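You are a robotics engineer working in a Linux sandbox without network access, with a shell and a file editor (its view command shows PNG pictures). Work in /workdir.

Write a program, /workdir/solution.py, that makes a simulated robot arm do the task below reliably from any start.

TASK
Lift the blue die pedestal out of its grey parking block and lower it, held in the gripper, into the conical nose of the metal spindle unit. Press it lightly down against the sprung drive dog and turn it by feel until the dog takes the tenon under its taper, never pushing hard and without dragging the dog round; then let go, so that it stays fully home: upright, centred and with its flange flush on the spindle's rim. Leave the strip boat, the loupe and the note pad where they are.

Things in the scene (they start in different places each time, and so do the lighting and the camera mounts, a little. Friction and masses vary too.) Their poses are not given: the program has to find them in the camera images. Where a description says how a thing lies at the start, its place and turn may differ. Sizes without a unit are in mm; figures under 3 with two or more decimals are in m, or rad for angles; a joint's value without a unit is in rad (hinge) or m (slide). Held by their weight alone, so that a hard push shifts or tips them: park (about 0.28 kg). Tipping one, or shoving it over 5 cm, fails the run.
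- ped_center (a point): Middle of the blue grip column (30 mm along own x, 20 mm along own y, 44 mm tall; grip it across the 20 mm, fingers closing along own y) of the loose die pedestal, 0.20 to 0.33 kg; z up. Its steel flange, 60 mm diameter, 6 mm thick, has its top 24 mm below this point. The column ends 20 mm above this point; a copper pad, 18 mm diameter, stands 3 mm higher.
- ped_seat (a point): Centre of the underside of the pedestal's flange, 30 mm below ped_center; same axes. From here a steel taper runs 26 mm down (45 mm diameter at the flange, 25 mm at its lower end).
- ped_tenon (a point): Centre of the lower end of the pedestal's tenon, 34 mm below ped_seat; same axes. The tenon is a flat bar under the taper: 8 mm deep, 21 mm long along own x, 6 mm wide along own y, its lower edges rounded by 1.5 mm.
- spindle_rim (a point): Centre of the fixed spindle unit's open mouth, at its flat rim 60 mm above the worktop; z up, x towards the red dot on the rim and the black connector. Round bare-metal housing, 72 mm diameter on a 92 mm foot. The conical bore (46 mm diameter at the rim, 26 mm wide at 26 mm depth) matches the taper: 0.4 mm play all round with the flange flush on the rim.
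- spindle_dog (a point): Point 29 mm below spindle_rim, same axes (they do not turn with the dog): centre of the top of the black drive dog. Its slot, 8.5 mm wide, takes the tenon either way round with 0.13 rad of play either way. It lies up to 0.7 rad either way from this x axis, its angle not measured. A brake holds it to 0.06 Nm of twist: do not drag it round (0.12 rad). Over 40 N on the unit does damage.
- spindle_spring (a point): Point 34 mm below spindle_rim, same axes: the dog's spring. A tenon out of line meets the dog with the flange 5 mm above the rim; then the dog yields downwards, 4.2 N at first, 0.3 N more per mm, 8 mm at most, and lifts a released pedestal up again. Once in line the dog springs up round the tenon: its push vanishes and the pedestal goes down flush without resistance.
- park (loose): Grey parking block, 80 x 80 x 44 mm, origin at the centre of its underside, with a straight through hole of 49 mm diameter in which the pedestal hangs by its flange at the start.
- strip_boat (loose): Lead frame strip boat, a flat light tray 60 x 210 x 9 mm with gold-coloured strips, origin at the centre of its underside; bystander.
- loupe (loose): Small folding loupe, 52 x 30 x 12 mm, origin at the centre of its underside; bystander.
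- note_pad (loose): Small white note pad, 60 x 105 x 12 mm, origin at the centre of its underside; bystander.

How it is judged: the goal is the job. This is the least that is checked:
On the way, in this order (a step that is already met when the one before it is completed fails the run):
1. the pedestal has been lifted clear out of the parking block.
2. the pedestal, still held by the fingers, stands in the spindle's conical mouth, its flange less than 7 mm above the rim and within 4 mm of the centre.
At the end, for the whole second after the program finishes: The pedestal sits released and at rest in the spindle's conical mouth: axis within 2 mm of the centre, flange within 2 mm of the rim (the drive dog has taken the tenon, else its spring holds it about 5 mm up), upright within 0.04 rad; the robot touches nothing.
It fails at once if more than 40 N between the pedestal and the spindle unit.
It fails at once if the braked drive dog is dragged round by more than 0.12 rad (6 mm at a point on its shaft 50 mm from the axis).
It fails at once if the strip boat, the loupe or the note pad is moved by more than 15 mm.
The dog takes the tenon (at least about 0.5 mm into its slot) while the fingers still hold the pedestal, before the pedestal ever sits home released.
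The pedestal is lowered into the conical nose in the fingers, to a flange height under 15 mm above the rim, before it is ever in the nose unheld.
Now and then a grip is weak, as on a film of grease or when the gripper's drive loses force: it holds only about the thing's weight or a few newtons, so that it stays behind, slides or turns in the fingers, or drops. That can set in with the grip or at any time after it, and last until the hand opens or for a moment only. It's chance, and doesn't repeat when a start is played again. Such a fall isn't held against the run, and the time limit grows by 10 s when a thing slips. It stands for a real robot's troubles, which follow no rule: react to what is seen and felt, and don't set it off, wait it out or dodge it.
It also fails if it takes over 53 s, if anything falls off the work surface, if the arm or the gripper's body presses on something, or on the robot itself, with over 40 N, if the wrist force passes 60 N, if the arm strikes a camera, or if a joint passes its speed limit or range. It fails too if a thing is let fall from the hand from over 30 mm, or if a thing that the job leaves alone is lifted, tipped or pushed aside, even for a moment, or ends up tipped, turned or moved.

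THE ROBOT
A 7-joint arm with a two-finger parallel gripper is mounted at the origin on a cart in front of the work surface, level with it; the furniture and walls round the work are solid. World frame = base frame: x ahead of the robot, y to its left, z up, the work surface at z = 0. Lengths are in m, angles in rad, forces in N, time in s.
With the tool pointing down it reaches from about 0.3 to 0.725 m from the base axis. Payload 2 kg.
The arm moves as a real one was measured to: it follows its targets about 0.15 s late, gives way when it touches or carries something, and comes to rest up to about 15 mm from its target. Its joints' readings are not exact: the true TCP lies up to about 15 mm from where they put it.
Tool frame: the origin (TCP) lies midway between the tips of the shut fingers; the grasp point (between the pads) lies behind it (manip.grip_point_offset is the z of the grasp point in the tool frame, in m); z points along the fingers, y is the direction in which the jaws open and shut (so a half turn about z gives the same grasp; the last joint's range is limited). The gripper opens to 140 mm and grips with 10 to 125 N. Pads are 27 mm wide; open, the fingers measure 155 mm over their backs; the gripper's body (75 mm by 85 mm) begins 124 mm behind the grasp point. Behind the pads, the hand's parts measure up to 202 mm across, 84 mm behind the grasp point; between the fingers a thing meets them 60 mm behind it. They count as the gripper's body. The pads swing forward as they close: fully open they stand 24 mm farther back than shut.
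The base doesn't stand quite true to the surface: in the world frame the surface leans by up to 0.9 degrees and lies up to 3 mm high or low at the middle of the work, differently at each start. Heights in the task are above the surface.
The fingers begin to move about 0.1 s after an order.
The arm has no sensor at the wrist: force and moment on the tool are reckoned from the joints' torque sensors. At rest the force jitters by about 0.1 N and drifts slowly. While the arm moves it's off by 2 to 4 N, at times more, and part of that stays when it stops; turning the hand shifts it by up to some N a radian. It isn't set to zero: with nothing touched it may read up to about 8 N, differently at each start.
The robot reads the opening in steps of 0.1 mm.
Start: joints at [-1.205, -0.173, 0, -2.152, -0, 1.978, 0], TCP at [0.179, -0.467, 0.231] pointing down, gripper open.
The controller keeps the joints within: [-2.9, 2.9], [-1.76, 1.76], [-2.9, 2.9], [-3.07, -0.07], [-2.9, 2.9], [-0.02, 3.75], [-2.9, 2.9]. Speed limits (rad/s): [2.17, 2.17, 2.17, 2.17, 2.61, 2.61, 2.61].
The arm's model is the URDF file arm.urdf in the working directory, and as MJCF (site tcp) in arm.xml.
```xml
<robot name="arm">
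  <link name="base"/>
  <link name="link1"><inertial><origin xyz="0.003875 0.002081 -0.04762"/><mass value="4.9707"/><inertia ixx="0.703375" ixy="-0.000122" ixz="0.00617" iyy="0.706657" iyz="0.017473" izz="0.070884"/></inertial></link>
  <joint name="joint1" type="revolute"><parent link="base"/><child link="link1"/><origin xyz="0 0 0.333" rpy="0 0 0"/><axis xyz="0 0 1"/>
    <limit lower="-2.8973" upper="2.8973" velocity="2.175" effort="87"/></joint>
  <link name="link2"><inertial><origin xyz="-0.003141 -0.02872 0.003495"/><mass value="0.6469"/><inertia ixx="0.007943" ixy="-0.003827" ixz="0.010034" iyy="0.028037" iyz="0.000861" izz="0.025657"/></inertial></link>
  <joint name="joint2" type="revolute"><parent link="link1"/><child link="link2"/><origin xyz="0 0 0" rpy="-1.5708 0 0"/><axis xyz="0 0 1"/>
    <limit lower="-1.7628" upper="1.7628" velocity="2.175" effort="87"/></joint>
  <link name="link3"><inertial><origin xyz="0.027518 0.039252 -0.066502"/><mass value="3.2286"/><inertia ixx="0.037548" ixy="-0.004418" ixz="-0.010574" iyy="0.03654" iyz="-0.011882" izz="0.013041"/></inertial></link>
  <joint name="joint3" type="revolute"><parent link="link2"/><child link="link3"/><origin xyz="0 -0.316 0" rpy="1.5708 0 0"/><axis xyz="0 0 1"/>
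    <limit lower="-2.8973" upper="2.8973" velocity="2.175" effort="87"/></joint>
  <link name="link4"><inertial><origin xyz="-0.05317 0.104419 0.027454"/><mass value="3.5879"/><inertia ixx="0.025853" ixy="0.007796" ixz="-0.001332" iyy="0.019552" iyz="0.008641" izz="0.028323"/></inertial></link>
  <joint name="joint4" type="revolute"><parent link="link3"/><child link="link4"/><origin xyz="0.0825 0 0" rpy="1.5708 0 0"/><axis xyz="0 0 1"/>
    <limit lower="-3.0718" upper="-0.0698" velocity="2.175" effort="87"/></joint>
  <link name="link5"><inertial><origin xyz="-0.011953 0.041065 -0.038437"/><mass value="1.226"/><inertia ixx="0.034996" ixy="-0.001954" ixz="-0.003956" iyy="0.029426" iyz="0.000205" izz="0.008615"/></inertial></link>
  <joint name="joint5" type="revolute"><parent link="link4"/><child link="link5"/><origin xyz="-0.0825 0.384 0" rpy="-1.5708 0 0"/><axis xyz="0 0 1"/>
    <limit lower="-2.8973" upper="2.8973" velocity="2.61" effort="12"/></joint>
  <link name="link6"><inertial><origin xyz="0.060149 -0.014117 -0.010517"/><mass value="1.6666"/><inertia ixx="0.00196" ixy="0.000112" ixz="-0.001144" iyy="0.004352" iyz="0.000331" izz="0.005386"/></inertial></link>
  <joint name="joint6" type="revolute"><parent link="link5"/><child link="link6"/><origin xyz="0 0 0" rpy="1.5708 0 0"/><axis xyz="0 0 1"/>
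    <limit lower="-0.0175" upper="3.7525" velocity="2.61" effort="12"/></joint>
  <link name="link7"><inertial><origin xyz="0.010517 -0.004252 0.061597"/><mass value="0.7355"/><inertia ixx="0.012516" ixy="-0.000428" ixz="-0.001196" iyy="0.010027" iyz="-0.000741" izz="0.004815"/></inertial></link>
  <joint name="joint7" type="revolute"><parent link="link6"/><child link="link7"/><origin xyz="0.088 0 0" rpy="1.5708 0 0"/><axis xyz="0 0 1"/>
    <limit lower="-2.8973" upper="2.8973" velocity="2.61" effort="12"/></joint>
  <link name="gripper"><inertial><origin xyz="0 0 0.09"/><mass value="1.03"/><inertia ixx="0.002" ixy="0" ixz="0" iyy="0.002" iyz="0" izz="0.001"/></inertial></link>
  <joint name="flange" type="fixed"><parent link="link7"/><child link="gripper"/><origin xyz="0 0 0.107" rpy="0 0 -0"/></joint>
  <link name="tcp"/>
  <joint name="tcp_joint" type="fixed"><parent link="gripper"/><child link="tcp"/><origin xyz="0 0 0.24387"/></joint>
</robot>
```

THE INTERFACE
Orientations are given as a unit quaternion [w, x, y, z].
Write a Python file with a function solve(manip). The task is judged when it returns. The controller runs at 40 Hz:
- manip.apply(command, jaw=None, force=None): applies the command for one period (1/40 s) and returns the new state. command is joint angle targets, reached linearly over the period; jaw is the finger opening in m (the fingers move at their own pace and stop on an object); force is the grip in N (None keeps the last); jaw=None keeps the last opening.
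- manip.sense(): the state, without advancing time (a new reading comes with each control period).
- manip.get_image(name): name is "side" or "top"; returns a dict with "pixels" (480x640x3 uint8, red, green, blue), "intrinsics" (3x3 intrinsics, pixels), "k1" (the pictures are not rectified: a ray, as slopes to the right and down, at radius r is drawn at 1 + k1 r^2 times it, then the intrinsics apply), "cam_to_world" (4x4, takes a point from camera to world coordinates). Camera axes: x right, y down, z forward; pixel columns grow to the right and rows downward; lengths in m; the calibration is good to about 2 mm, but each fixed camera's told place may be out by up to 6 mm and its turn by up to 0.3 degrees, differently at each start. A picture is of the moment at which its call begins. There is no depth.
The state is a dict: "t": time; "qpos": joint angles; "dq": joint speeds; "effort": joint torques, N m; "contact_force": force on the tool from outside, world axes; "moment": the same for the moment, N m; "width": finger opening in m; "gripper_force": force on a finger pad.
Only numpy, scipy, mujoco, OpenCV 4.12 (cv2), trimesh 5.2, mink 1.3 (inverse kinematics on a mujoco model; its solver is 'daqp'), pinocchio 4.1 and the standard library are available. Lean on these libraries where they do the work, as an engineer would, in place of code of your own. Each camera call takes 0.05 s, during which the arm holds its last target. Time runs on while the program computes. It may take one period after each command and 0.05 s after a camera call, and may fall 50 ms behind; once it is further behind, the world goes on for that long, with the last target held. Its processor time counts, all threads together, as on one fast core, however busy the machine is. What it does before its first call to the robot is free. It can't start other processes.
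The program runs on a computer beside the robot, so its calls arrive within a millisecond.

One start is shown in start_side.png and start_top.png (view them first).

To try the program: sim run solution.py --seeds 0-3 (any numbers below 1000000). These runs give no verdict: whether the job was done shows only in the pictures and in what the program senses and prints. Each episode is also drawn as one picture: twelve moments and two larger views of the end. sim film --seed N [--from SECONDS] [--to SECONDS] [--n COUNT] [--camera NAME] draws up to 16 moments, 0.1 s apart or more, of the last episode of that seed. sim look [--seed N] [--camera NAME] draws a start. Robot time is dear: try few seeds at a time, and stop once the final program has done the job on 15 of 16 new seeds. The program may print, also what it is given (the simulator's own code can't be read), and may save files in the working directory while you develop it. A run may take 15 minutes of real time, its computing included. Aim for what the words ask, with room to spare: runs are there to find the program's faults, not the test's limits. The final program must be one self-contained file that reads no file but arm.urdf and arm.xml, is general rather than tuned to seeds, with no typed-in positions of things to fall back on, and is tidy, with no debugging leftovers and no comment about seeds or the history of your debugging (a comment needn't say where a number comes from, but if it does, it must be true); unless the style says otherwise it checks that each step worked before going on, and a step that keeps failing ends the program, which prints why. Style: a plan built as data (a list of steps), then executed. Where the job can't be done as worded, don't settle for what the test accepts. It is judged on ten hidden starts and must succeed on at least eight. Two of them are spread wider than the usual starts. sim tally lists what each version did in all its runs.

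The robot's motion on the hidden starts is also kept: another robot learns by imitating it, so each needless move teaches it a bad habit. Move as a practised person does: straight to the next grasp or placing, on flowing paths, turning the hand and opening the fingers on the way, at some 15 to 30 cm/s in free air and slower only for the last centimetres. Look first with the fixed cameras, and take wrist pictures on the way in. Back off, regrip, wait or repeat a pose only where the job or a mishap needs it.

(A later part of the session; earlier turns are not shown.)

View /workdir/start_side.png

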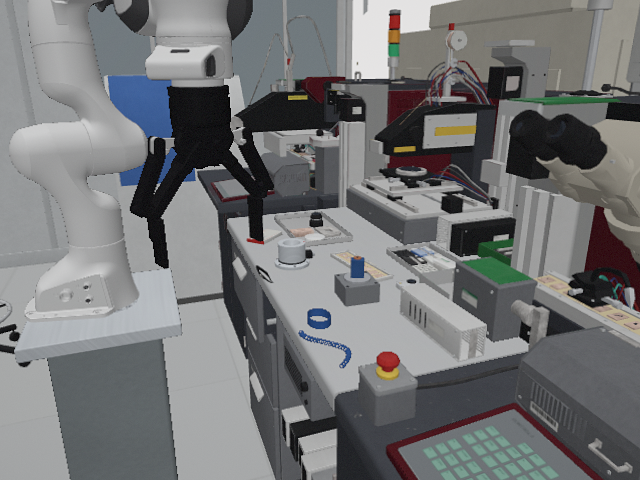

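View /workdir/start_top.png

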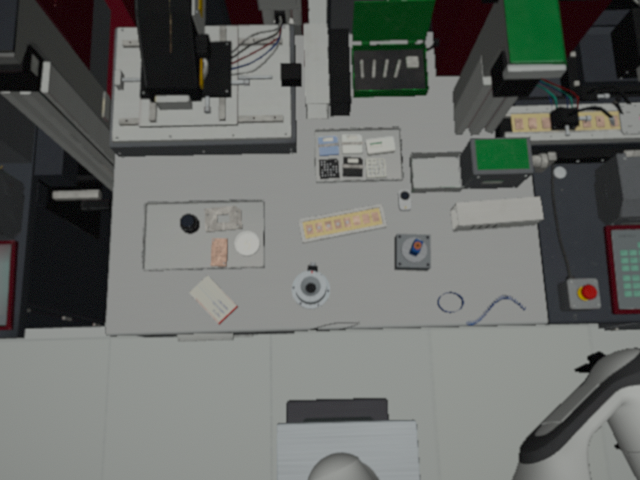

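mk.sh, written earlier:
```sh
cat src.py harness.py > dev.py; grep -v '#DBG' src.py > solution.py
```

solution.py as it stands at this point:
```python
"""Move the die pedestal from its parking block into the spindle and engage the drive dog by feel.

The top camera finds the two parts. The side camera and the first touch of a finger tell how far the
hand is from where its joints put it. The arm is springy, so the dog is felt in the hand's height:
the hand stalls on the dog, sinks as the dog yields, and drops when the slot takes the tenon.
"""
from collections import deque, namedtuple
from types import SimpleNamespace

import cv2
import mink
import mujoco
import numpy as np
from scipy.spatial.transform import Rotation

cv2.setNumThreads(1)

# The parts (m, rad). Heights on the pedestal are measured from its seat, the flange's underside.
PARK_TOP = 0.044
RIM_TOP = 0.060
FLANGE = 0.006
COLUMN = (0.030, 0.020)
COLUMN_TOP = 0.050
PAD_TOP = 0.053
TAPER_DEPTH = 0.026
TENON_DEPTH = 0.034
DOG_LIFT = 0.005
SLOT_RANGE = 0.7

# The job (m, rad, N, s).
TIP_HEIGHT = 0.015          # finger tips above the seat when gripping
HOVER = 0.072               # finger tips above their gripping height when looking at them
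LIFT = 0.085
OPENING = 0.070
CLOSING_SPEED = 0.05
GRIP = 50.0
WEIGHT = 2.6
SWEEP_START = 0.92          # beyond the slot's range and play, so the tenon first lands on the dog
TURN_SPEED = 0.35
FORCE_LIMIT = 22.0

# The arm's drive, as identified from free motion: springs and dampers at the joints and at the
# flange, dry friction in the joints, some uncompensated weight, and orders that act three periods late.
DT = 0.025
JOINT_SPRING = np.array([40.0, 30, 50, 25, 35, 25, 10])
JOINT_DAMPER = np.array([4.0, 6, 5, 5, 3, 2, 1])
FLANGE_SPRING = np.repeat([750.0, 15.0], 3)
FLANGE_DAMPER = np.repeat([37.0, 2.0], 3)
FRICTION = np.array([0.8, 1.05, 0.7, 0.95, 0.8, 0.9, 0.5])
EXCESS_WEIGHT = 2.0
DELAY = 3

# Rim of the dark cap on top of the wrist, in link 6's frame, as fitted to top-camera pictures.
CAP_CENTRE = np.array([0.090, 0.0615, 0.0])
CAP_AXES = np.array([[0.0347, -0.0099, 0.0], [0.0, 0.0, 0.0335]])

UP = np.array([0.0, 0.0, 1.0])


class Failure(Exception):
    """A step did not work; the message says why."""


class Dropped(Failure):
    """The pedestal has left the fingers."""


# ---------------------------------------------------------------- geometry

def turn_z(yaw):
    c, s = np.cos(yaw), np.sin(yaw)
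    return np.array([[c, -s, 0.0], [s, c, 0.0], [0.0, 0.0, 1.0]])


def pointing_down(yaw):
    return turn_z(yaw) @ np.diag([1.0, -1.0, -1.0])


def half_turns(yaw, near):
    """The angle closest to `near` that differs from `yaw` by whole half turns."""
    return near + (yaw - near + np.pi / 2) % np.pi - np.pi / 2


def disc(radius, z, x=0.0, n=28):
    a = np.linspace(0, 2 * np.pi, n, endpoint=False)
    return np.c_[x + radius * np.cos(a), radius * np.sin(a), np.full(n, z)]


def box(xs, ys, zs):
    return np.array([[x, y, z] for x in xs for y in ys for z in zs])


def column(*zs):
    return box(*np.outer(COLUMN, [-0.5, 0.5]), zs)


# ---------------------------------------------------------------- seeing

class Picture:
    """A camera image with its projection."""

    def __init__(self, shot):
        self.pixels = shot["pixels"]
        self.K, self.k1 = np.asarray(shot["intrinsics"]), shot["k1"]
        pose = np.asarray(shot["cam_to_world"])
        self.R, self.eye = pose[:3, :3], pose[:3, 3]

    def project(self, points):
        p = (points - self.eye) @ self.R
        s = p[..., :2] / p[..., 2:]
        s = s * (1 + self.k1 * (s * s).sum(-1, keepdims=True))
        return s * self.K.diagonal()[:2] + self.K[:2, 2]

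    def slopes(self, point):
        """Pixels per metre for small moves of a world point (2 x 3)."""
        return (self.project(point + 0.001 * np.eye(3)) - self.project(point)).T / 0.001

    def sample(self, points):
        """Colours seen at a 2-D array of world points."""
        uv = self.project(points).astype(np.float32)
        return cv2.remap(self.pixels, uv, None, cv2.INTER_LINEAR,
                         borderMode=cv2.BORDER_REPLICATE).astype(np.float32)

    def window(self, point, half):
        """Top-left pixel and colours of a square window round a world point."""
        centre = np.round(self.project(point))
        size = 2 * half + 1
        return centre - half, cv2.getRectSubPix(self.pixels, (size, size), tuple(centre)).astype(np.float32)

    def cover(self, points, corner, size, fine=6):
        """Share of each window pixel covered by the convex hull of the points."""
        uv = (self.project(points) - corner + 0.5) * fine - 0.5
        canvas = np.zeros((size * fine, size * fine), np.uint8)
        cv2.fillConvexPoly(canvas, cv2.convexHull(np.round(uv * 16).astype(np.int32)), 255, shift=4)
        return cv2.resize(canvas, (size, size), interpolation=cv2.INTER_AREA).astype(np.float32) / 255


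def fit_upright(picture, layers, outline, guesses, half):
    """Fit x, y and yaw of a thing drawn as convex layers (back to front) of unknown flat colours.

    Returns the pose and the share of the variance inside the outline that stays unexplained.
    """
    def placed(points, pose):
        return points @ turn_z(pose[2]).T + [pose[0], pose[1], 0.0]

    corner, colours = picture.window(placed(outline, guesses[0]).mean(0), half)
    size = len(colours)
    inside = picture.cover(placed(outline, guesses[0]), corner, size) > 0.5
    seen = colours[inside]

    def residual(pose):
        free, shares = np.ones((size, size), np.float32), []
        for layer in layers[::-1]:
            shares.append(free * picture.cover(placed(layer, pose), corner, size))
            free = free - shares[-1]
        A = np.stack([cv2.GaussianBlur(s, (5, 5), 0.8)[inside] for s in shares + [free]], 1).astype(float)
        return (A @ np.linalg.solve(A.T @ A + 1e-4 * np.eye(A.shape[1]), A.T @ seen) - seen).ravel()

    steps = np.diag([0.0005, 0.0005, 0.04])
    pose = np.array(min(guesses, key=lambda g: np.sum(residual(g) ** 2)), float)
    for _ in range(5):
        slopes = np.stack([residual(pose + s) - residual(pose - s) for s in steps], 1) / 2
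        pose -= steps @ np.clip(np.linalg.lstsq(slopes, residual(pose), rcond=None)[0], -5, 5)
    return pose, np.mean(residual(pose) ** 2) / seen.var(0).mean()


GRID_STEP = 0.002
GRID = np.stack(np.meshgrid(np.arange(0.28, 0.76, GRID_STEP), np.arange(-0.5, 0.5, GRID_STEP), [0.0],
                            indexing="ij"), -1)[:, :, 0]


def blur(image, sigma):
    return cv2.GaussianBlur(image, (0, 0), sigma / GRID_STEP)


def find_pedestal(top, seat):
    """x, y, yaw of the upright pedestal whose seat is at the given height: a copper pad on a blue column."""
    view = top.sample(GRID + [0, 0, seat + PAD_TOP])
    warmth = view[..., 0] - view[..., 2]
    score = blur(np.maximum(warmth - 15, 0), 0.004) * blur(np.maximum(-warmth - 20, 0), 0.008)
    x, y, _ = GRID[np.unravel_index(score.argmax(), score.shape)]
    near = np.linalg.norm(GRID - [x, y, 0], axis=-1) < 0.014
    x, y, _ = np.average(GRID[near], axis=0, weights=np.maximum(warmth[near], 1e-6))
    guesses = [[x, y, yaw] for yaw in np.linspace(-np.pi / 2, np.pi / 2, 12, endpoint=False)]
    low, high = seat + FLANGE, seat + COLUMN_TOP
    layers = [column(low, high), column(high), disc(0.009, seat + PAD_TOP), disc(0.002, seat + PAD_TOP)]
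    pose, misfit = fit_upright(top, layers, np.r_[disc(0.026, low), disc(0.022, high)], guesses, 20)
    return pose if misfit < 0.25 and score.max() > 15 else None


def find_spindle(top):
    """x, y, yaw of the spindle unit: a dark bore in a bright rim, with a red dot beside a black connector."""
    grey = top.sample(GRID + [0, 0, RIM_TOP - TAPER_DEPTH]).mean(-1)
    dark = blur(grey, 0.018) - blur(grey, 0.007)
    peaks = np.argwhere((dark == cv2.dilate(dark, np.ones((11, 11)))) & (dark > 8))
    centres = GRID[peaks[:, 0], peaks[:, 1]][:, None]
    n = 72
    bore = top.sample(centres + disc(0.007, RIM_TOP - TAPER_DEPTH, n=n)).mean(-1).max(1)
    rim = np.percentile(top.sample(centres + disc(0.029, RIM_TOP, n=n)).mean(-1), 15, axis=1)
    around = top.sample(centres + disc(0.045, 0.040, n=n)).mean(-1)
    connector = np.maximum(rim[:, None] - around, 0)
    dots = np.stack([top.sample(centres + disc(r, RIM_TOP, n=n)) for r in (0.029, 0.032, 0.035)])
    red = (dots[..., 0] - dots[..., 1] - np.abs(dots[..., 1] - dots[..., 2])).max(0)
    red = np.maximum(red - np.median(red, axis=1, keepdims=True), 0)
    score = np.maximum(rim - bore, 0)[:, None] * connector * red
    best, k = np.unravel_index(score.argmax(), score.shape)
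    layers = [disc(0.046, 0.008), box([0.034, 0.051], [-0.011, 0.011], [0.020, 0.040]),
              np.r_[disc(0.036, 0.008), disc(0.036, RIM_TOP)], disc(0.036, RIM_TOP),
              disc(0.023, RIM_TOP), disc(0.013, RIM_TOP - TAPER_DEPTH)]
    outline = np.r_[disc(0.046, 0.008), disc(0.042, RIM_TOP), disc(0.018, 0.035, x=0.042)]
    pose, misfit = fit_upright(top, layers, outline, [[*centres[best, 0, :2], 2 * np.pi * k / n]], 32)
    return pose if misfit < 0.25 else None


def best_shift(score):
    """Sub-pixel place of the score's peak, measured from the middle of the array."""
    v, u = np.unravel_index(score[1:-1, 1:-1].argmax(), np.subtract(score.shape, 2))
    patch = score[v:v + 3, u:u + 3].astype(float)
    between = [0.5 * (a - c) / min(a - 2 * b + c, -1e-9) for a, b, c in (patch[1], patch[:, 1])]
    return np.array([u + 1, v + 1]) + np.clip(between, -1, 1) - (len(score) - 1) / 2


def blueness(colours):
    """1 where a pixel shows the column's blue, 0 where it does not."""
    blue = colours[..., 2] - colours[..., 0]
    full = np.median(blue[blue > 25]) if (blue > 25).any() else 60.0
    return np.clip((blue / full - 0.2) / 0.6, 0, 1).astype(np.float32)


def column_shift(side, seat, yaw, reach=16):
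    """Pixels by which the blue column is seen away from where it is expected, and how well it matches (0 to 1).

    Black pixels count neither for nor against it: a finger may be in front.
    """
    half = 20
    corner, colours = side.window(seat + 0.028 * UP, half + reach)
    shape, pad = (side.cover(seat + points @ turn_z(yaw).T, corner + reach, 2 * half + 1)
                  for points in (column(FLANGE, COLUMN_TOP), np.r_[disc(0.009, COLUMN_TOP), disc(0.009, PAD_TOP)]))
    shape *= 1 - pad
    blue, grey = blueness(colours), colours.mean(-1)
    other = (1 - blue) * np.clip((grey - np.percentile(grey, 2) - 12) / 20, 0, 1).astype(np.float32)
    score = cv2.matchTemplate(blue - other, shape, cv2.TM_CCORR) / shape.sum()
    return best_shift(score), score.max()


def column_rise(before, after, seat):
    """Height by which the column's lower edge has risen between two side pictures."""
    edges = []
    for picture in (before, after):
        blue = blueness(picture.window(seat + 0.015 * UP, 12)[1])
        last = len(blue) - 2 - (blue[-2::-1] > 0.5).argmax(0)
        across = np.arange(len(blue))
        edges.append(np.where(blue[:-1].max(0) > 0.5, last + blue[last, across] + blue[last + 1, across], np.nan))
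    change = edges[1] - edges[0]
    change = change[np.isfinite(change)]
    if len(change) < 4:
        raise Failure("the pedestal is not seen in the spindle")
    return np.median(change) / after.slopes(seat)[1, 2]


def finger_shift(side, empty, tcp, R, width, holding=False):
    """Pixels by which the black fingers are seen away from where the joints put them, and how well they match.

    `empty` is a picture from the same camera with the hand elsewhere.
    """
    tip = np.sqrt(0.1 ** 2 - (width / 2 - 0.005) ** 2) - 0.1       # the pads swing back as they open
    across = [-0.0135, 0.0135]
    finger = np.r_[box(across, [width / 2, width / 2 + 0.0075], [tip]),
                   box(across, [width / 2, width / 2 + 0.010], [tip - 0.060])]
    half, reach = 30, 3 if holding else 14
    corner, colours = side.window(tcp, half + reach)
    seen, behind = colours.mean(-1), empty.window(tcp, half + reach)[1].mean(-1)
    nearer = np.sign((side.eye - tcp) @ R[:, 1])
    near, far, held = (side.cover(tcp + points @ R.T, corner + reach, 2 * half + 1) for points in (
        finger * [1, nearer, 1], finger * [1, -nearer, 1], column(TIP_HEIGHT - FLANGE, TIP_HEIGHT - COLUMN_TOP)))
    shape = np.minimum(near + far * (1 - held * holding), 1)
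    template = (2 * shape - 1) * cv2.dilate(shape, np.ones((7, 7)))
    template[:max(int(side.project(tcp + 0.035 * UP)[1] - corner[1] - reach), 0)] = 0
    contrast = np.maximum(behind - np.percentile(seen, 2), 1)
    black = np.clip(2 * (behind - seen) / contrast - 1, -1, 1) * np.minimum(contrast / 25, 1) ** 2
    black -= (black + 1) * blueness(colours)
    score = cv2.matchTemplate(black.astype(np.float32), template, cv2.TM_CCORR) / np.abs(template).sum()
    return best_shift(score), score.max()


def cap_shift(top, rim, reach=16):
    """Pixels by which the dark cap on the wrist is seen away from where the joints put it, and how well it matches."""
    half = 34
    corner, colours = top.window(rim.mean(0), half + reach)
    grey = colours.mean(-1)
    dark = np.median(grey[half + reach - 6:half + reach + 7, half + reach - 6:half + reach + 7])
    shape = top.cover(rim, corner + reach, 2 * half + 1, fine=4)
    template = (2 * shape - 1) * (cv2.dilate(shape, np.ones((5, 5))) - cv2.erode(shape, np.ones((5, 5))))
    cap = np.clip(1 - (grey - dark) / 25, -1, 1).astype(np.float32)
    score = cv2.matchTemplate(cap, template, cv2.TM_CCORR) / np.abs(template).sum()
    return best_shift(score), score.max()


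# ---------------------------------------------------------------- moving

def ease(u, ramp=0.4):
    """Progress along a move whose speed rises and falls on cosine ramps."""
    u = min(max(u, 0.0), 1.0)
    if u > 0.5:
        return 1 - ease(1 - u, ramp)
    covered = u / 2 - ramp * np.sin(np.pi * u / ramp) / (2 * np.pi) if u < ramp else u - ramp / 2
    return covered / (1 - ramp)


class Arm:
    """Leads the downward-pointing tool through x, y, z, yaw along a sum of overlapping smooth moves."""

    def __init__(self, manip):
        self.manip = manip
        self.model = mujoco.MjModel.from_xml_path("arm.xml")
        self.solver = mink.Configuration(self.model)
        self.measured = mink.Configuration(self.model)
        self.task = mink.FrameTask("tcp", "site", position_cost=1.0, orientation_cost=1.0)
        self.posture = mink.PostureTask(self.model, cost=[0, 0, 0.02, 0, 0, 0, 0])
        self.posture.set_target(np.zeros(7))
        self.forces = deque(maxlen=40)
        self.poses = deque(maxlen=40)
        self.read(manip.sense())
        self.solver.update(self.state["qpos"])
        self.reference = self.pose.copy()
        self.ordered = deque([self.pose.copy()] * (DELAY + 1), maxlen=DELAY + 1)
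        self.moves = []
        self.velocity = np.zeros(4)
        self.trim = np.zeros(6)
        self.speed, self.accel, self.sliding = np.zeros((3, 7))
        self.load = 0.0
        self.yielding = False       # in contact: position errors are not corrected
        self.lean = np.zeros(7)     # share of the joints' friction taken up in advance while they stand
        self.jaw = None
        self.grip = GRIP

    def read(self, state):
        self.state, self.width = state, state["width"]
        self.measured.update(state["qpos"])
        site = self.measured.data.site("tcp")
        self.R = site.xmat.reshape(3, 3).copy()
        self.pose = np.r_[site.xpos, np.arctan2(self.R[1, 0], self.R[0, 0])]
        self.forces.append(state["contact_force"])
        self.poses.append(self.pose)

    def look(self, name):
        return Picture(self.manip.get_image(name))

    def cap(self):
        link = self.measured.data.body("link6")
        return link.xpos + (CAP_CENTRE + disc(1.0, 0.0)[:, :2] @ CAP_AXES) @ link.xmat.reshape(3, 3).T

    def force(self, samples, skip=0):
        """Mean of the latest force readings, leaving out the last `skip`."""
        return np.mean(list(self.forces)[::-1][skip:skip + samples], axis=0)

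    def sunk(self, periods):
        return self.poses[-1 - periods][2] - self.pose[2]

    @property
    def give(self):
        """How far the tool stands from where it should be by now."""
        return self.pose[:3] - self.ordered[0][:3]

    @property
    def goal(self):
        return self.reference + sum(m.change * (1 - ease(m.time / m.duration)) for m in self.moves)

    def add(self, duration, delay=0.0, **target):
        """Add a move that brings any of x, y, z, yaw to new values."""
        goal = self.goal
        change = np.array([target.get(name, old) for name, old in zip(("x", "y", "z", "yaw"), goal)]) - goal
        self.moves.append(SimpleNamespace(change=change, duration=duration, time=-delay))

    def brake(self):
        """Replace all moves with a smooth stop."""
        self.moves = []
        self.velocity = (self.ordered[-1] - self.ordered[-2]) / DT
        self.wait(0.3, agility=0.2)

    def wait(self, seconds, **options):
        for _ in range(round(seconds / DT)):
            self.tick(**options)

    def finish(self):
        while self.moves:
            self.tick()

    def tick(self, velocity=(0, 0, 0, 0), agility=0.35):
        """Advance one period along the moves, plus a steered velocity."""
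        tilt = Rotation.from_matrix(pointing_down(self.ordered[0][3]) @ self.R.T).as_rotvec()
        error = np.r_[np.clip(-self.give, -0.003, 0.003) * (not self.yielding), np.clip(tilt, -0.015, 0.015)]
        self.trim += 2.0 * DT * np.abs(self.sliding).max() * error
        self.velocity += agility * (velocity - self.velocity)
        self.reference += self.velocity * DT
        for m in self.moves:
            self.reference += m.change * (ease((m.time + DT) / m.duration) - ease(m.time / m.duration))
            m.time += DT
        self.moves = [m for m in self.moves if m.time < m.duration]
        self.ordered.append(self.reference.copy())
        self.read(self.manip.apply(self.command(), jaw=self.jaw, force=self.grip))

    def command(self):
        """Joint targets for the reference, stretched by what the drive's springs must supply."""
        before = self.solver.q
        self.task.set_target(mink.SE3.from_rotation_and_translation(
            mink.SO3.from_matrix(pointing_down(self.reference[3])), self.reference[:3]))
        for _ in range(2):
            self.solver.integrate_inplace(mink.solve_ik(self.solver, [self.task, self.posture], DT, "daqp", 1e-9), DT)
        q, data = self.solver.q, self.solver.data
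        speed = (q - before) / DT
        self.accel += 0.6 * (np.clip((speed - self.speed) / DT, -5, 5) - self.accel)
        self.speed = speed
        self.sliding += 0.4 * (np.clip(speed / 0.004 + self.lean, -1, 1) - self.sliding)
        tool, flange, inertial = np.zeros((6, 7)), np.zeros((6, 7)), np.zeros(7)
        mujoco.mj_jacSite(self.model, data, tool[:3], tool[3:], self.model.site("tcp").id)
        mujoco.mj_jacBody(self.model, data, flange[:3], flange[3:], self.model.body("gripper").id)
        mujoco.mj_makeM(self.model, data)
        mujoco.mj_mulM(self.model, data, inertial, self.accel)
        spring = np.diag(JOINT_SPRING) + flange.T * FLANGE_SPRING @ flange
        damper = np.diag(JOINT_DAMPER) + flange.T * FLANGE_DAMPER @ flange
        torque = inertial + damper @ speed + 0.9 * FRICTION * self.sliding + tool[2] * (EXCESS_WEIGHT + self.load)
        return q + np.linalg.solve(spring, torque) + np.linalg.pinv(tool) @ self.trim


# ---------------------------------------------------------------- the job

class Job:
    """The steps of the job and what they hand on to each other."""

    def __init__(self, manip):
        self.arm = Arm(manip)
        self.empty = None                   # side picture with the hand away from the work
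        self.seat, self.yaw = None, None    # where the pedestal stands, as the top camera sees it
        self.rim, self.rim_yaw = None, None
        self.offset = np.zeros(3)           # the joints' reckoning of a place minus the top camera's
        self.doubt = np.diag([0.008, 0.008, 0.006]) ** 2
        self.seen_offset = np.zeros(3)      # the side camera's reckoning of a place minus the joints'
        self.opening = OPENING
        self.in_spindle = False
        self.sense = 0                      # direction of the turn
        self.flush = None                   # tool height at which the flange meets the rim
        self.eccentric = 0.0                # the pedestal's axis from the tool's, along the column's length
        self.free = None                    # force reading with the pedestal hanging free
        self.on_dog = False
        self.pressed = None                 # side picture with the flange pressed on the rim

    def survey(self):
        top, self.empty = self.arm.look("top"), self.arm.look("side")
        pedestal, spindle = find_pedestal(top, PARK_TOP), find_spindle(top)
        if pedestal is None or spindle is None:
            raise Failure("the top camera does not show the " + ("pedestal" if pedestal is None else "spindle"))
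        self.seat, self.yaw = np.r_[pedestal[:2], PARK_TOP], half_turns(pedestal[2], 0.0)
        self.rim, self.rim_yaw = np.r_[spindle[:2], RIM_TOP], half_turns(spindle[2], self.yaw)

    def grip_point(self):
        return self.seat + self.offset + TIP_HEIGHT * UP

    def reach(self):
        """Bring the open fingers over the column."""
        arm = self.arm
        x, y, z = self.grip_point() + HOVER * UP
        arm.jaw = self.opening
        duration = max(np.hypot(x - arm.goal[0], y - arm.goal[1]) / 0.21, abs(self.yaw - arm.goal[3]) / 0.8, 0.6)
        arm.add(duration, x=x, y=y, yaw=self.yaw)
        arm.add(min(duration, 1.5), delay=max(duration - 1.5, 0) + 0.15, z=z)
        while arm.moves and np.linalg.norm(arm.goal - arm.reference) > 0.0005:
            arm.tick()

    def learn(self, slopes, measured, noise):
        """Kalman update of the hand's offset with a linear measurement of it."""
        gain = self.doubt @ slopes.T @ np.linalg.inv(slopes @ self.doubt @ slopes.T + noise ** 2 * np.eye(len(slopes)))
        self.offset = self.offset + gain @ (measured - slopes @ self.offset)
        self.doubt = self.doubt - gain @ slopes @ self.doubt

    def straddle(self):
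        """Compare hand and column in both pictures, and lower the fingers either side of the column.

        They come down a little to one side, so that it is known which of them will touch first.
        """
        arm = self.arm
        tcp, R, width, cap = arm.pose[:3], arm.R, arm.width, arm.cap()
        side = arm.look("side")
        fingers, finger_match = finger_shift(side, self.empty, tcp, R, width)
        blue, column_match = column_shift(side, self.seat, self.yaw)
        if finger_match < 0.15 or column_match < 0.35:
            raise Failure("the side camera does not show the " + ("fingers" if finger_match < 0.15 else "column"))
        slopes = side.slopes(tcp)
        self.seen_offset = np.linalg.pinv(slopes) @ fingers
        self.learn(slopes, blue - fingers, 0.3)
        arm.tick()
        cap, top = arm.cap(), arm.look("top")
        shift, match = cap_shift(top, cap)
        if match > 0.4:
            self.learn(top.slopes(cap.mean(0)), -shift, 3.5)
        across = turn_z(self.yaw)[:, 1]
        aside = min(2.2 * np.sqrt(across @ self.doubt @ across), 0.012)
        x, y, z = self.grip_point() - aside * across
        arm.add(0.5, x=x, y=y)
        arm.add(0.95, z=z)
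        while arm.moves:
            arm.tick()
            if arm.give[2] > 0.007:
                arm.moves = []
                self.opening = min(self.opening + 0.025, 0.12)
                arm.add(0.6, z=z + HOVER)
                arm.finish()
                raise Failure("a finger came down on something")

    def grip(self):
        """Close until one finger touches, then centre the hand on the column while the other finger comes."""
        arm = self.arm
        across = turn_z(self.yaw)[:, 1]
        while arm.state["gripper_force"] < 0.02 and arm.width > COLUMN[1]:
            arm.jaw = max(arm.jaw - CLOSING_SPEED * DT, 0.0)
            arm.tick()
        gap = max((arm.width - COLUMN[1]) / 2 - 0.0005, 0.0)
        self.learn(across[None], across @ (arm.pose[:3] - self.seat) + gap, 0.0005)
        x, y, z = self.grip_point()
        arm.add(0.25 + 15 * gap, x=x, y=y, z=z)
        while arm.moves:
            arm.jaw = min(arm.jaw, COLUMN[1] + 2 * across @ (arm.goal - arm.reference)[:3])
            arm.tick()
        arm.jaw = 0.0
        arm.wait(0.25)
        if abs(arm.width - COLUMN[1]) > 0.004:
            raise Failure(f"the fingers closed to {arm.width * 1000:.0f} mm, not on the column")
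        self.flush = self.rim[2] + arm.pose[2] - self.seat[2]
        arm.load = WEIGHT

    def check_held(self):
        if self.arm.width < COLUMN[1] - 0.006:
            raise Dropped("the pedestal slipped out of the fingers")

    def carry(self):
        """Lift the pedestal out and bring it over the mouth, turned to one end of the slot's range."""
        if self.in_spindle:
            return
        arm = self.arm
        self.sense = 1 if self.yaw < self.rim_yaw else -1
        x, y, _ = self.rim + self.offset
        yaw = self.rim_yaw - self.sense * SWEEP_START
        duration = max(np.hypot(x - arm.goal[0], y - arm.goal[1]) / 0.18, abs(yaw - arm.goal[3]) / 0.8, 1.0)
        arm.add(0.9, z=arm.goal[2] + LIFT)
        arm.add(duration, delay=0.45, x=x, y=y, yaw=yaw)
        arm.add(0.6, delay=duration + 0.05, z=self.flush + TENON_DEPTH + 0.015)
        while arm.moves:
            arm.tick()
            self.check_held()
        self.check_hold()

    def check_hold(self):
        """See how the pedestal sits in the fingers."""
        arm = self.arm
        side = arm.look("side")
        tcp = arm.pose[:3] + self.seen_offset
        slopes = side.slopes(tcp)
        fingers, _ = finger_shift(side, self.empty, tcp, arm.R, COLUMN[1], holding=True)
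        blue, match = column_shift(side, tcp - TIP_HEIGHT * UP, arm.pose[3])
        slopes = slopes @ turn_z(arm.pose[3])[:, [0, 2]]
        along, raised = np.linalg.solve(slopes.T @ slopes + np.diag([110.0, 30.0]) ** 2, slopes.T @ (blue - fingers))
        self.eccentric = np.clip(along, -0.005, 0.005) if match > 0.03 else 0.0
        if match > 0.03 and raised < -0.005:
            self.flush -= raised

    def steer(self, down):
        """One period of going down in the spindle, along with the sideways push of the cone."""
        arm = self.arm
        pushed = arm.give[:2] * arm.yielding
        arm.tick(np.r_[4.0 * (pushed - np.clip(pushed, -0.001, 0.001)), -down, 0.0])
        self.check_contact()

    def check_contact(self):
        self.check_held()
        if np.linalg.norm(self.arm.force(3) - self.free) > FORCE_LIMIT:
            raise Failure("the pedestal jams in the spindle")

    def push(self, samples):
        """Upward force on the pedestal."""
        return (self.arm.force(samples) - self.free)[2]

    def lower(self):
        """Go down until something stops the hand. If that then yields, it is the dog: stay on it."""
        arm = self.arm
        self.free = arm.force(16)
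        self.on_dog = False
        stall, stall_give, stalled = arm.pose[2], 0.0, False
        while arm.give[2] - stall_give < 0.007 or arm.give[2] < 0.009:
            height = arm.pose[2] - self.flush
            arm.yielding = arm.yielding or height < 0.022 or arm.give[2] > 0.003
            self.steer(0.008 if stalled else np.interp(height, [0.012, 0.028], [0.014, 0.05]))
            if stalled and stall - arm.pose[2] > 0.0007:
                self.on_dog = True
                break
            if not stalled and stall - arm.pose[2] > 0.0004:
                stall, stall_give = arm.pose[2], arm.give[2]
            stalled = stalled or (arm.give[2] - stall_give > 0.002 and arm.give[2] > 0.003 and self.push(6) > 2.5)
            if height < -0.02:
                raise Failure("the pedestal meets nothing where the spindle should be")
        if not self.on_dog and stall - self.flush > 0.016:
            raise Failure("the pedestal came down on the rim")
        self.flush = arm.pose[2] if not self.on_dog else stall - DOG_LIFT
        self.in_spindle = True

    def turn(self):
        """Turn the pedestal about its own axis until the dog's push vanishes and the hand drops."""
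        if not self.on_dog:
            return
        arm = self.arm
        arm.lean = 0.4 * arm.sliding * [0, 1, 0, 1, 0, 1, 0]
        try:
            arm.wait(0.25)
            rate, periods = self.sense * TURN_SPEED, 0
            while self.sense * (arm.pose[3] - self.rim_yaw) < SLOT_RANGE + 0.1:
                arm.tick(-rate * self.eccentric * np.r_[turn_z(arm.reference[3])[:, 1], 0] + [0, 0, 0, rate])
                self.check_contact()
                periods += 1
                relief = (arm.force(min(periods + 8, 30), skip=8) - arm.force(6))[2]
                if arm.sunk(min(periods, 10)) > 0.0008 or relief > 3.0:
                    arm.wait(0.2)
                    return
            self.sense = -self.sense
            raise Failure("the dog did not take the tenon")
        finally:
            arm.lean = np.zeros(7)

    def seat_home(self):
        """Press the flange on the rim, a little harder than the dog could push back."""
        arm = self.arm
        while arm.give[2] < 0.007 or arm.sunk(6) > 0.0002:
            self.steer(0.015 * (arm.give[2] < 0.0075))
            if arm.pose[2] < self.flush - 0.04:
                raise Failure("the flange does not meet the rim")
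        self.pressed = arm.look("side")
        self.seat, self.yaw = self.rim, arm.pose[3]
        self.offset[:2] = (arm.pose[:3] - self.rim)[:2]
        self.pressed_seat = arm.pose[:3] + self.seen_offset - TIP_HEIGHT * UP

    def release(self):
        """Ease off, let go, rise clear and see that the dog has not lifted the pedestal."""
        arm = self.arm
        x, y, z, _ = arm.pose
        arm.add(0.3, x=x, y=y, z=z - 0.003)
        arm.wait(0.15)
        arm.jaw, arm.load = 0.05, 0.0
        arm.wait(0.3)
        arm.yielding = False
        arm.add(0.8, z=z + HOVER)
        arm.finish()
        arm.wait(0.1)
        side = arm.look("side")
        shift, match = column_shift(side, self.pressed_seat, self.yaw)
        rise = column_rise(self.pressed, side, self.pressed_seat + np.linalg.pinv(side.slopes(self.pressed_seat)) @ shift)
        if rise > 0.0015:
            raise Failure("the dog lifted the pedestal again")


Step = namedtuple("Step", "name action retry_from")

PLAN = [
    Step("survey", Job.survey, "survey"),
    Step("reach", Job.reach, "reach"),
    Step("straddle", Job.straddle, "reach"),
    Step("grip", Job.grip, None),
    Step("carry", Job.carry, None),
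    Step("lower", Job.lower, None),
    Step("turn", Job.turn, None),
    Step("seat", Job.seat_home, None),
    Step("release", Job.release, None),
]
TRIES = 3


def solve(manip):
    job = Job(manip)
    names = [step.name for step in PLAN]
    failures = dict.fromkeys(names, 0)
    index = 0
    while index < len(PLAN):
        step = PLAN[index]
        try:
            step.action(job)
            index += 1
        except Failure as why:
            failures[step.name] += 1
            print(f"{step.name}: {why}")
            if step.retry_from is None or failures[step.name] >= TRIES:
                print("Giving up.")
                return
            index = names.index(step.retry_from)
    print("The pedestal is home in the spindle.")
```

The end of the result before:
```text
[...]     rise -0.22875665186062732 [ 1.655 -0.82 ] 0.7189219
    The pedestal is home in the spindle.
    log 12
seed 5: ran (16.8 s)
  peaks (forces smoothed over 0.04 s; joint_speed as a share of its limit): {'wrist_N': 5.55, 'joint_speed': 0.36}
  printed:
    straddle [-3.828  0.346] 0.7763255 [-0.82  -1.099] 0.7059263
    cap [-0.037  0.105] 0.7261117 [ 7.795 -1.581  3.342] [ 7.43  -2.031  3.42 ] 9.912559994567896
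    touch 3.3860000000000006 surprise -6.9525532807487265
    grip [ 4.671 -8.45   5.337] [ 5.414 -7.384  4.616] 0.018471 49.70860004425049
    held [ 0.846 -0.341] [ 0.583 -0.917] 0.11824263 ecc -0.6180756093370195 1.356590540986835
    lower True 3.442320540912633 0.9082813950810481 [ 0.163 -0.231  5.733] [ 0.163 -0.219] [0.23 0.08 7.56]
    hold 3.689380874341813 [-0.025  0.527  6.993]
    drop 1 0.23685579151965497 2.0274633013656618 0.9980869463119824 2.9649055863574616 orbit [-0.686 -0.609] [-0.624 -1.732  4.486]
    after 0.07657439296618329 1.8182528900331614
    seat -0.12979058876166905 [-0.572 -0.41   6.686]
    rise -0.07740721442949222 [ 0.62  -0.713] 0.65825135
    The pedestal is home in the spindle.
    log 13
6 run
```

```bash
cd /workdir; cat > ed.py <<'E'
s=open('src.py').read()
def rep(a,b):
    global s
    assert s.count(a)>=1,a
    s=s.replace(a,b)
def between(a,b,new):
    global s
    i=s.index(a);j=s.index(b,i) if b else len(s);s=s[:i]+new+s[j:]
def save():open('src.py','w').write(s)
E
python3 - <<'E'
exec(open('ed.py').read())
rep("        error = np.r_[np.clip(-self.give, -0.003, 0.003) * (not self.yielding), np.clip(tilt, -0.015, 0.015)]\n        self.trim += 2.0 * DT * np.abs(self.sliding).max() * error\n",
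"        if not self.yielding:\n            error = np.r_[np.clip(-self.give, -0.003, 0.003), np.clip(tilt, -0.015, 0.015)]\n            self.trim += 2.0 * DT * np.abs(self.sliding).max() * error\n")
rep("0.0335]])\n","0.0335]])\n# Mean error of the joints' reckoning of the finger tips, measured by touching the column.\nTIP_BIAS = np.array([0.002, -0.0073, 0.005])\n")
rep("self.offset = np.zeros(3)           #","self.offset = TIP_BIAS.copy()       #")
rep("            self.learn(top.slopes(cap.mean(0)), -shift, 3.5)","            slopes = top.slopes(cap.mean(0))\n            self.learn(slopes, slopes @ TIP_BIAS - shift, 2.0)")
rep("2.2 * np.sqrt","2.5 * np.sqrt")
rep("                if arm.sunk(min(periods, 10)) > 0.0008 or relief > 3.0:","                sunk = arm.sunk(min(periods, 10))\n                if sunk > 0.0008 or (sunk > 0.0004 and relief > 2.5) or (periods > 30 and relief > 4.0):")
rep("        self.free = arm.force(16)\n","")
rep("        self.check_hold()\n","        self.free = arm.force(16)\n        self.check_hold()\n")
rep("        arm.load = WEIGHT\n","        self.free = arm.force(8) - WEIGHT * UP\n        self.eccentric = 0.0\n        arm.load = WEIGHT\n")
rep("        self.seat, self.yaw = self.rim, arm.pose[3]\n","        self.yaw = arm.pose[3]\n")
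rep('''    def grip_point(self):''','''    def relocate(self):
        """With the hand open and clear, see whether the pedestal stands in the block or in the spindle."""
        arm = self.arm
        arm.brake()
        arm.jaw, arm.load, arm.yielding = self.opening, 0.0, False
        clear = self.rim[2] + self.offset[2] + TIP_HEIGHT + HOVER - 0.015
        if arm.goal[2] < clear:
            arm.add(0.7, delay=0.2, z=clear)
        arm.finish()
        side = arm.look("side")
        places = [(self.park, False), (self.rim + DOG_LIFT * UP, True)]
        matches = [column_shift(side, seat, self.yaw, reach=9)[1] for seat, _ in places]
        print('relocate', matches) #DBG
        if max(matches) < 0.45:
            raise Failure("the pedestal stands neither in the block nor in the spindle")
        self.seat, self.in_spindle = places[np.argmax(matches)]
        self.doubt = np.diag([0.002, 0.002, 0.004]) ** 2

    def grip_point(self):''')
rep("        self.rim, self.rim_yaw = np.r_","        self.park = self.seat\n        self.rim, self.rim_yaw = np.r_")
between("Step = namedtuple",None,'''Step = namedtuple("Step", "name action on_failure then")

PLAN = [
    Step("survey", Job.survey, on_failure="survey", then="reach"),
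    Step("reach", Job.reach, on_failure="reach", then="straddle"),
    Step("straddle", Job.straddle, on_failure="reach", then="grip"),
    Step("grip", Job.grip, on_failure="relocate", then="carry"),
    Step("carry", Job.carry, on_failure="relocate", then="lower"),
    Step("lower", Job.lower, on_failure="relocate", then="turn"),
    Step("turn", Job.turn, on_failure="relocate", then="seat"),
    Step("seat", Job.seat_home, on_failure="relocate", then="release"),
    Step("release", Job.release, on_failure="relocate", then=None),
    Step("relocate", Job.relocate, on_failure="relocate", then="reach"),
]
TRIES = 3


def solve(manip):
    job = Job(manip)
    steps = {step.name: step for step in PLAN}
    failures = dict.fromkeys(steps, 0)
    name = PLAN[0].name
    while name is not None:
        step = steps[name]
        mark(step.name) #DBG
        try:
            step.action(job)
            name = step.then
        except Failure as why:
            print(f"{name}: {why}")
            failures[name] += 1
            if failures[name] == TRIES:
                print(f"Giving up: {name} failed {TRIES} times.")
                return
            name = step.on_failure
    print("The pedestal is home in the spindle.")
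''')
save()
E
sh mk.sh; sim run dev.py --seeds 100-111 | grep -v drawn | tee out1.txt | cut -c1-200
```

```text
seed 100: ran (15.35 s)
  peaks (forces smoothed over 0.04 s; joint_speed as a share of its limit): {'wrist_N': 12.42, 'joint_speed': 0.38}
  printed:
    straddle [-3.99   2.966] 0.8069635 [-1.669  0.407] 0.65462416
    cap [ 5.265 -0.259] 0.78085786 [ 4.043 -6.48   8.051] [ 5.8   -1.303  6.46 ] 5.682758107703146
    touch 7.7745000000000015 surprise 2.10172094215262
    grip [6.609 1.082 5.755] [6.893 2.393 7.095] 0.018340000000000002 50.95857560634613
    held [ 2.405 -0.649] [ 1.892 -0.483] 0.46179628 ecc -1.7236947554227724 0.15734537487868278
    lower True 4.9963520477371155 0.2612039669761257 [-1.24   0.357  4.555] [-1.713  0.357] [-1.875 -1.086  5.668]
    hold 3.684394772773242 [-2.034  0.199  5.799]
    drop -1 0.2684739979917748 2.7379348368902487 0.9567306210667148 2.5450965479704295 orbit [-0.26  -0.431] [-2.01   0.969  4.049]
    after 0.39206296010019237 1.5047347986692574
    seat 0.2207281643025194 [-4.098 -0.291 12.048]
    rise -0.0 [ 1.468 -0.329] 0.7279358
    The pedestal is home in the spindle.
    log 16
seed 101: ran (14.07 s, 0.05 s of it while the program computed)
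  peaks (forces smoothed over 0.04 s; joint_speed as a share of its limit): {'wrist_N': 7.2, 'joint_speed': 0.69}
  printed:
    straddle [-3.021  2.192] 0.7618801 [-0.787  2.039] 0.7787855
    cap [0.412 0.234] 0.81513166 [ 2.667 -8.76   2.914] [ 3.122 -7.335  2.441] 6.746617389818397
    touch 7.7745000000000015 surprise 0.8743495420692168
    grip [ 3.379 -6.518  2.175] [ 3.882 -6.017  2.978] 0.018340000000000002 50.597203373909
    held [-1.295  0.313] [-1.311  0.181] 0.31711742 ecc -0.05517506368646904 0.3537043551806386
    lower True 6.346508949464355 0.2868423800303499 [ 0.374 -0.138  4.497] [ 0.374 -0.138] [ 0.256 -1.329  4.104]
    hold 3.5321297380533636 [ 0.18  -0.787  5.786]
    drop 1 -0.27036060838633613 3.1220496659925825 0.41511149469444786 3.185356677038384 orbit [-0.288  0.307] [0.192 0.179 4.46 ]
    after 1.4579651998054832 0.4138134228099912
    seat 0.12064619625631878 [-3.151 -2.985  6.432]
    rise -0.0 [-1.407  0.448] 0.69878787
    The pedestal is home in the spindle.
    log 14
seed 102: ran (20.52 s)
  peaks (forces smoothed over 0.04 s; joint_speed as a share of its limit): {'wrist_N': 8.94, 'joint_speed': 0.45}
  printed:
    straddle [-1.995  4.84 ] 0.48764732 [-1.414  4.544] 0.73658806
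    cap [-2.392 -4.064] 0.8583971 [-0.825 -7.472  2.952] [ -1.989 -10.59    3.85 ] 6.14169734600523
    touch 5.875 surprise -0.7063592062153323
    grip [ -2.208 -11.347   4.078] [ -1.574 -10.323   4.241] 0.018471 50.00442445278168
    carry: the pedestal slipped out of the fingers
    relocate [np.float32(0.76573783), np.float32(-0.99142504)]
    straddle [-1.882  4.596] 0.4937632 [-1.717  4.33 ] 0.76613545
    cap [-2.298 -4.034] 0.8577943 [ -3.036 -11.076   4.066] [ -3.073 -10.986   4.026] 3.6383783757397508
    touch 5.875 surprise 1.2765845034334502
    grip [-2.811 -9.739  3.665] [-2.447 -8.862  4.556] 0.018340000000000002 49.986780881881714
    held [ 1.364 -0.743] [ 0.81  -0.912] 0.5883105 ecc -2.4392639941417307 1.2230694469853365
    lower True 3.3734537077631104 0.5061944674166208 [-0.942 -1.008  4.411] [-2.715 -4.177] [ 0.791 -0.489  3.67 ]
    hold 3.937485157241599 [ 0.017 -1.4    5.162]
    drop -1 0.21800997501900082 3.0506738846385884 0.8111162638763103 1.5829385590649567 orbit [-0.084 -0.857] [-1.82  -0.315  4.257]
    after 0.5313490978317847 0.7076636046279614
    seat 0.0952637448911331 [-1.456  2.102  8.728]
    rise 0.02341426233437271 [ 1.04 -0.91] 0.7202284
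    The pedestal is home in the spindle.
    log 18
seed 103: ran (15.93 s, 0.06 s of it while the program computed)
  peaks (forces smoothed over 0.04 s; joint_speed as a share of its limit): {'wrist_N': 10.42, 'joint_speed': 0.51}
  printed:
    straddle [-4.985 -1.615] 0.7303693 [-1.422 -0.691] 0.6648661
    cap [-5.863  0.055] 0.83753777 [  6.025 -11.248  -0.159] [  4.677 -15.371   1.017] 6.542589704054144
    touch 5.875 surprise -1.5441392251776282
    grip [  4.241 -16.932   1.478] [  4.981 -15.523   1.775] 0.018471 49.977259039878845
    held [ 2.608 -0.133] [ 0.856 -0.493] 0.35565236 ecc -7.077762095410457 3.3508921883246927
    lower True 4.508629657173288 0.7928216304312202 [-0.989 -0.997  4.133] [-4.722 -3.661] [-2.685  0.     4.317]
    hold 3.8635276313818134 [-2.971 -0.359  4.82 ]
    drop -1 0.15003398976487237 2.065017764764754 1.130796350022556 1.7489571454069144 orbit [-0.139 -0.825] [-2.854  1.584  3.158]
    after 0.6384173783544611 2.5818244224784177
    seat 0.3509276180982679 [-2.872  3.547  9.047]
    rise 0.14770199929726818 [ 1.561 -0.389] 0.70547223
    The pedestal is home in the spindle.
    log 15
seed 104: ran (13.97 s)
  peaks (forces smoothed over 0.04 s; joint_speed as a share of its limit): {'wrist_N': 9.18, 'joint_speed': 0.56}
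  printed:
    straddle [-3.218  1.845] 0.75672585 [1.49  0.249] 0.6562482
    cap [-1.421  3.106] 0.8288662 [ 9.461 -9.232  5.428] [ 9.243 -9.403  5.453] 6.224087241337782
    touch 7.119500000000002 surprise 0.47066733852993686
    grip [ 9.369 -8.924  5.303] [ 9.79  -8.156  5.755] 0.018340000000000002 50.24436950683594
    held [ 1.021 -0.444] [ 0.537 -0.406] 0.4929993 ecc -1.8160321716901702 0.5084176081570948
    lower True 3.6115112082022867 1.3733300833851243 [-0.845 -1.156  6.044] [-1.398 -1.35 ] [-1.033 -2.113  7.361]
    hold 3.8382071601137935 [-1.937 -2.093  6.918]
    drop -1 0.5763957104986281 2.1468685237775453 1.084629417441113 2.7564320780942384 orbit [-0.147 -0.415] [-1.357 -1.154  4.92 ]
    after 0.4859955308099684 4.1209075841545975
    seat 0.3377142394680177 [-2.637  0.842  7.672]
    rise 0.05714275927666757 [ 0.571 -0.256] 0.68147427
    The pedestal is home in the spindle.
    log 17
seed 105: ran (14.47 s, 0.05 s of it while the program computed)
  peaks (forces smoothed over 0.04 s; joint_speed as a share of its limit): {'wrist_N': 8.99, 'joint_speed': 0.43}
  printed:
    straddle [-1.282  2.432] 0.78555936 [-0.332  0.968] 0.71227354
    cap [-3.911 -2.919] 0.80504096 [ 0.866 -6.613  5.665] [ -0.932 -12.421   7.389] 7.012427348074479
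    touch 6.529999999999999 surprise -0.7332667853080276
    grip [ -1.127 -13.106   7.599] [ -0.797 -12.127   8.603] 0.018340000000000002 50.38611173629761
    held [ 0.333 -0.262] [ 0.567 -0.61 ] 0.28104538 ecc 0.6016940231174052 0.9565606761482107
    lower True 5.172138637978482 1.5553493509960075 [-0.61  -0.622  6.013] [-0.61  -0.622] [-1.026  0.245  7.577]
    hold 3.733935377110531 [-0.552  1.096  7.303]
    drop 1 -0.40463500276075454 2.8894217382113285 0.8117704386889635 1.2616235268153755 orbit [-0.669 -1.057] [-1.135 -1.629  5.645]
    after 0.3541513433646948 4.302774592953963
    seat 0.24645178883109242 [-3.415  0.21  10.329]
    rise 0.05508076782073794 [ 0.534 -0.294] 0.7106979
    The pedestal is home in the spindle.
    log 19
seed 106: ran (15.85 s)
  peaks (forces smoothed over 0.04 s; joint_speed as a share of its limit): {'wrist_N': 8.93, 'joint_speed': 0.36}
  printed:
    straddle [-1.653  2.633] 0.66142565 [-0.501  1.842] 0.73446035
    cap [3.041 0.462] 0.79427385 [-0.007 -7.137  4.122] [ 1.392 -3.51   2.842] 5.533704273188141
    touch 4.041000000000001 surprise -1.2835699417794557
    grip [ 0.957 -4.841  3.299] [ 1.162 -5.309  3.563] 0.018340000000000002 50.71847677230835
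    held [-0.341  0.696] [-0.377  0.631] 0.20485929 ecc -0.15578520540898785 0.20579871973874098
    lower True 5.777085458946937 0.3709041081611658 [ 0.691 -0.946  4.107] [ 0.691 -0.946] [ 0.123 -0.38   4.138]
    hold 3.609625959013485 [ 0.231 -0.399  4.514]
    drop -1 -0.46718885091044526 3.6343334580025144 0.2129851755411638 4.23009512470622 orbit [1.268 1.942] [2.212 1.194 4.656]
    after 2.940948931530296 0.5456702530907243
    seat 0.23020990321279133 [-4.071  3.107 10.322]
    rise -0.0 [-0.44   0.904] 0.66183
    The pedestal is home in the spindle.
    log 20
seed 107: ran (13.25 s)
  peaks (forces smoothed over 0.04 s; joint_speed as a share of its limit): {'wrist_N': 9.08, 'joint_speed': 0.37}
  printed:
    straddle [-5.607  3.214] 0.7592587 [-2.596  0.835] 0.6864438
    cap [2.081 2.137] 0.85588 [ 5.122 -6.962  7.335] [ 5.913 -4.655  6.489] 6.663241269527098
    touch 8.364 surprise 1.8896115644926743
    grip [ 6.558 -2.886  5.86 ] [ 6.768 -2.517  7.076] 0.018340000000000002 50.99487662315369
    held [ 0.947 -0.68 ] [ 0.896 -0.249] 0.1630097 ecc -0.1084507001258549 -1.001560264284853
    lower True 5.845131193974937 1.2053469057497213 [-0.835 -0.232  5.679] [-0.835 -0.232] [-2.821 -1.187  6.147]
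    hold 3.6619508162586967 [-3.548 -1.252  6.402]
    drop 1 -0.6407397071571701 2.763277946458448 0.8834785917687937 2.2409578687684917 orbit [-0.68  -0.645] [-1.639 -1.078  5.169]
    after 0.5565127700071781 4.135924910208072
    seat 0.37667862424953236 [-3.382  0.01  10.109]
    rise -0.0 [ 0.478 -0.108] 0.7054581
    The pedestal is home in the spindle.
    log 21
seed 108: ran (16.8 s)
  peaks (forces smoothed over 0.04 s; joint_speed as a share of its limit): {'wrist_N': 9.15, 'joint_speed': 0.65}
  printed:
    straddle [-0.147 -1.332] 0.8110142 [ 0.984 -3.882] 0.67968386
    cap [ 2.072 -1.428] 0.783035 [ 0.92  -5.056  8.053] [ 0.826 -4.902  7.96 ] 6.281570937586007
    touch 7.7745000000000015 surprise 1.5974277637951255
    grip [ 1.422 -3.284  7.43 ] [ 1.977 -2.817  8.445] 0.018340000000000002 50.4649543762207
    held [1.185 0.24 ] [0.689 0.134] 0.59176445 ecc -2.2413584701926195 0.9822939407101707
    lower True 3.5815703185247267 1.396895144057414 [-1.036 -1.087  5.632] [-1.93  -1.267] [-2.279  0.708  6.068]
    hold 3.862090092460857 [-2.364  0.718  6.165]
    drop -1 -0.3869032038674153 2.5451188479968243 0.9237191602780026 1.1673588841212317 orbit [ 0.089 -0.771] [-1.572  0.7    4.942]
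    after 0.48410356544384414 4.466942514275251
    seat 0.31143663600191607 [-3.911  3.483  9.784]
    rise 0.2255936672932168 [0.492 0.138] 0.7095781
    The pedestal is home in the spindle.
    log 22
seed 109: ran (16.15 s)
  peaks (forces smoothed over 0.04 s; joint_speed as a share of its limit): {'wrist_N': 8.37, 'joint_speed': 0.34}
  printed:
    straddle [-2.244  0.137] 0.8148769 [-3.572 -5.009] 0.68654925
    cap [ 6.085 -1.967] 0.5999207 [-3.649 -0.037 11.869] [-2.388  3.02  10.652] 5.5744823475403615
    touch 5.2855 surprise 0.0073043099028270025
    grip [-2.385  3.027 10.649] [-1.84   2.715 10.998] 0.018340000000000002 50.28500139713287
    held [-0.133  0.086] [-0.706 -0.068] 0.4801915 ecc -2.3302168542855597 1.0180878042268946
    lower True 1.186772160288632 1.0261986446064575 [ 1.243 -0.697  5.079] [ 2.016 -0.856] [-0.827 -1.443  3.86 ]
    hold 3.2941943602168564 [ 0.628 -1.265  4.412]
    drop -1 -0.3679742910701327 3.1933958909200477 0.4127017860502957 3.44614068825819 orbit [1.404 0.297] [2.446 2.452 5.02 ]
    after 2.8175378647666838 3.1432306005807824
    seat 0.44764554161899617 [-4.358  0.961  9.1  ]
    rise 0.09447069333038767 [-0.956  0.204] 0.6866262
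    The pedestal is home in the spindle.
    log 23
seed 110: ran (14.62 s)
  peaks (forces smoothed over 0.04 s; joint_speed as a share of its limit): {'wrist_N': 7.43, 'joint_speed': 0.74}
  printed:
    straddle [-0.224  1.909] 0.861627 [5.104 0.597] 0.75108373
    cap [0.954 5.211] 0.8365067 [ 9.422 -9.55   5.186] [10.309 -6.69   4.213] 6.531265628499075
    touch 7.119500000000002 surprise 0.9650163583632487
    grip [10.592 -5.802  3.92 ] [10.901 -6.071  4.616] 0.018340000000000002 50.40417730808258
    held [-1.486  0.19 ] [-1.038  0.69 ] 0.3927539 ecc 1.2940614378428907 -1.0970800451969005
    lower True 5.977629190938624 0.6556078775078189 [ 1.129 -0.614  4.35 ] [ 1.213 -0.614] [-0.071 -1.051  4.469]
    hold 3.710183632619768 [ 1.225 -2.995  5.363]
    drop 1 0.03809228183030904 2.9080251770648435 0.8199809425230853 1.931984229490617 orbit [-0.718 -0.399] [1.116 0.085 4.064]
    after 2.3331827735711963 1.0227657187648682
    seat 0.07640581905740684 [-0.505  0.876  9.442]
    rise 0.21959737832611764 [-0.702  0.973] 0.6594727
    The pedestal is home in the spindle.
    log 24
seed 111: ran (16.12 s)
  peaks (forces smoothed over 0.04 s; joint_speed as a share of its limit): {'wrist_N': 8.18, 'joint_speed': 0.38}
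  printed:
    straddle [-0.356 -0.958] 0.84504193 [ 0.249 -4.824] 0.73008966
    cap [4.485 0.178] 0.6872061 [-0.14  -2.843 10.093] [ 0.978 -0.325  9.128] 6.542089518843107
    touch 6.529999999999999 surprise -0.18161572157271605
    grip [ 0.904 -0.484  9.187] [ 1.662  0.933 10.084] 0.018340000000000002 50.88409960269928
    held [-1.233 -0.183] [-0.985 -0.035] 0.35380748 ecc 0.655019764505746 -0.31468011091373715
    lower True 2.178614893262196 1.6395703797960208 [1.377 1.144 4.97 ] [4.929 1.326] [-1.374  0.154  6.758]
    hold 3.7003420586625424 [0.233 0.467 5.68 ]
    drop 1 0.17105157154429312 2.711375817557371 0.994230908889171 1.1305845101924965 orbit [-0.602  0.145] [0.943 2.081 4.501]
    after 0.4897706654127254 4.113682059937417
    seat 0.36825443283344805 [-2.863  1.883  9.064]
    rise -0.07458400818872934 [-0.776  0.228] 0.71034443
    The pedestal is home in the spindle.
    log 25
12 run
```

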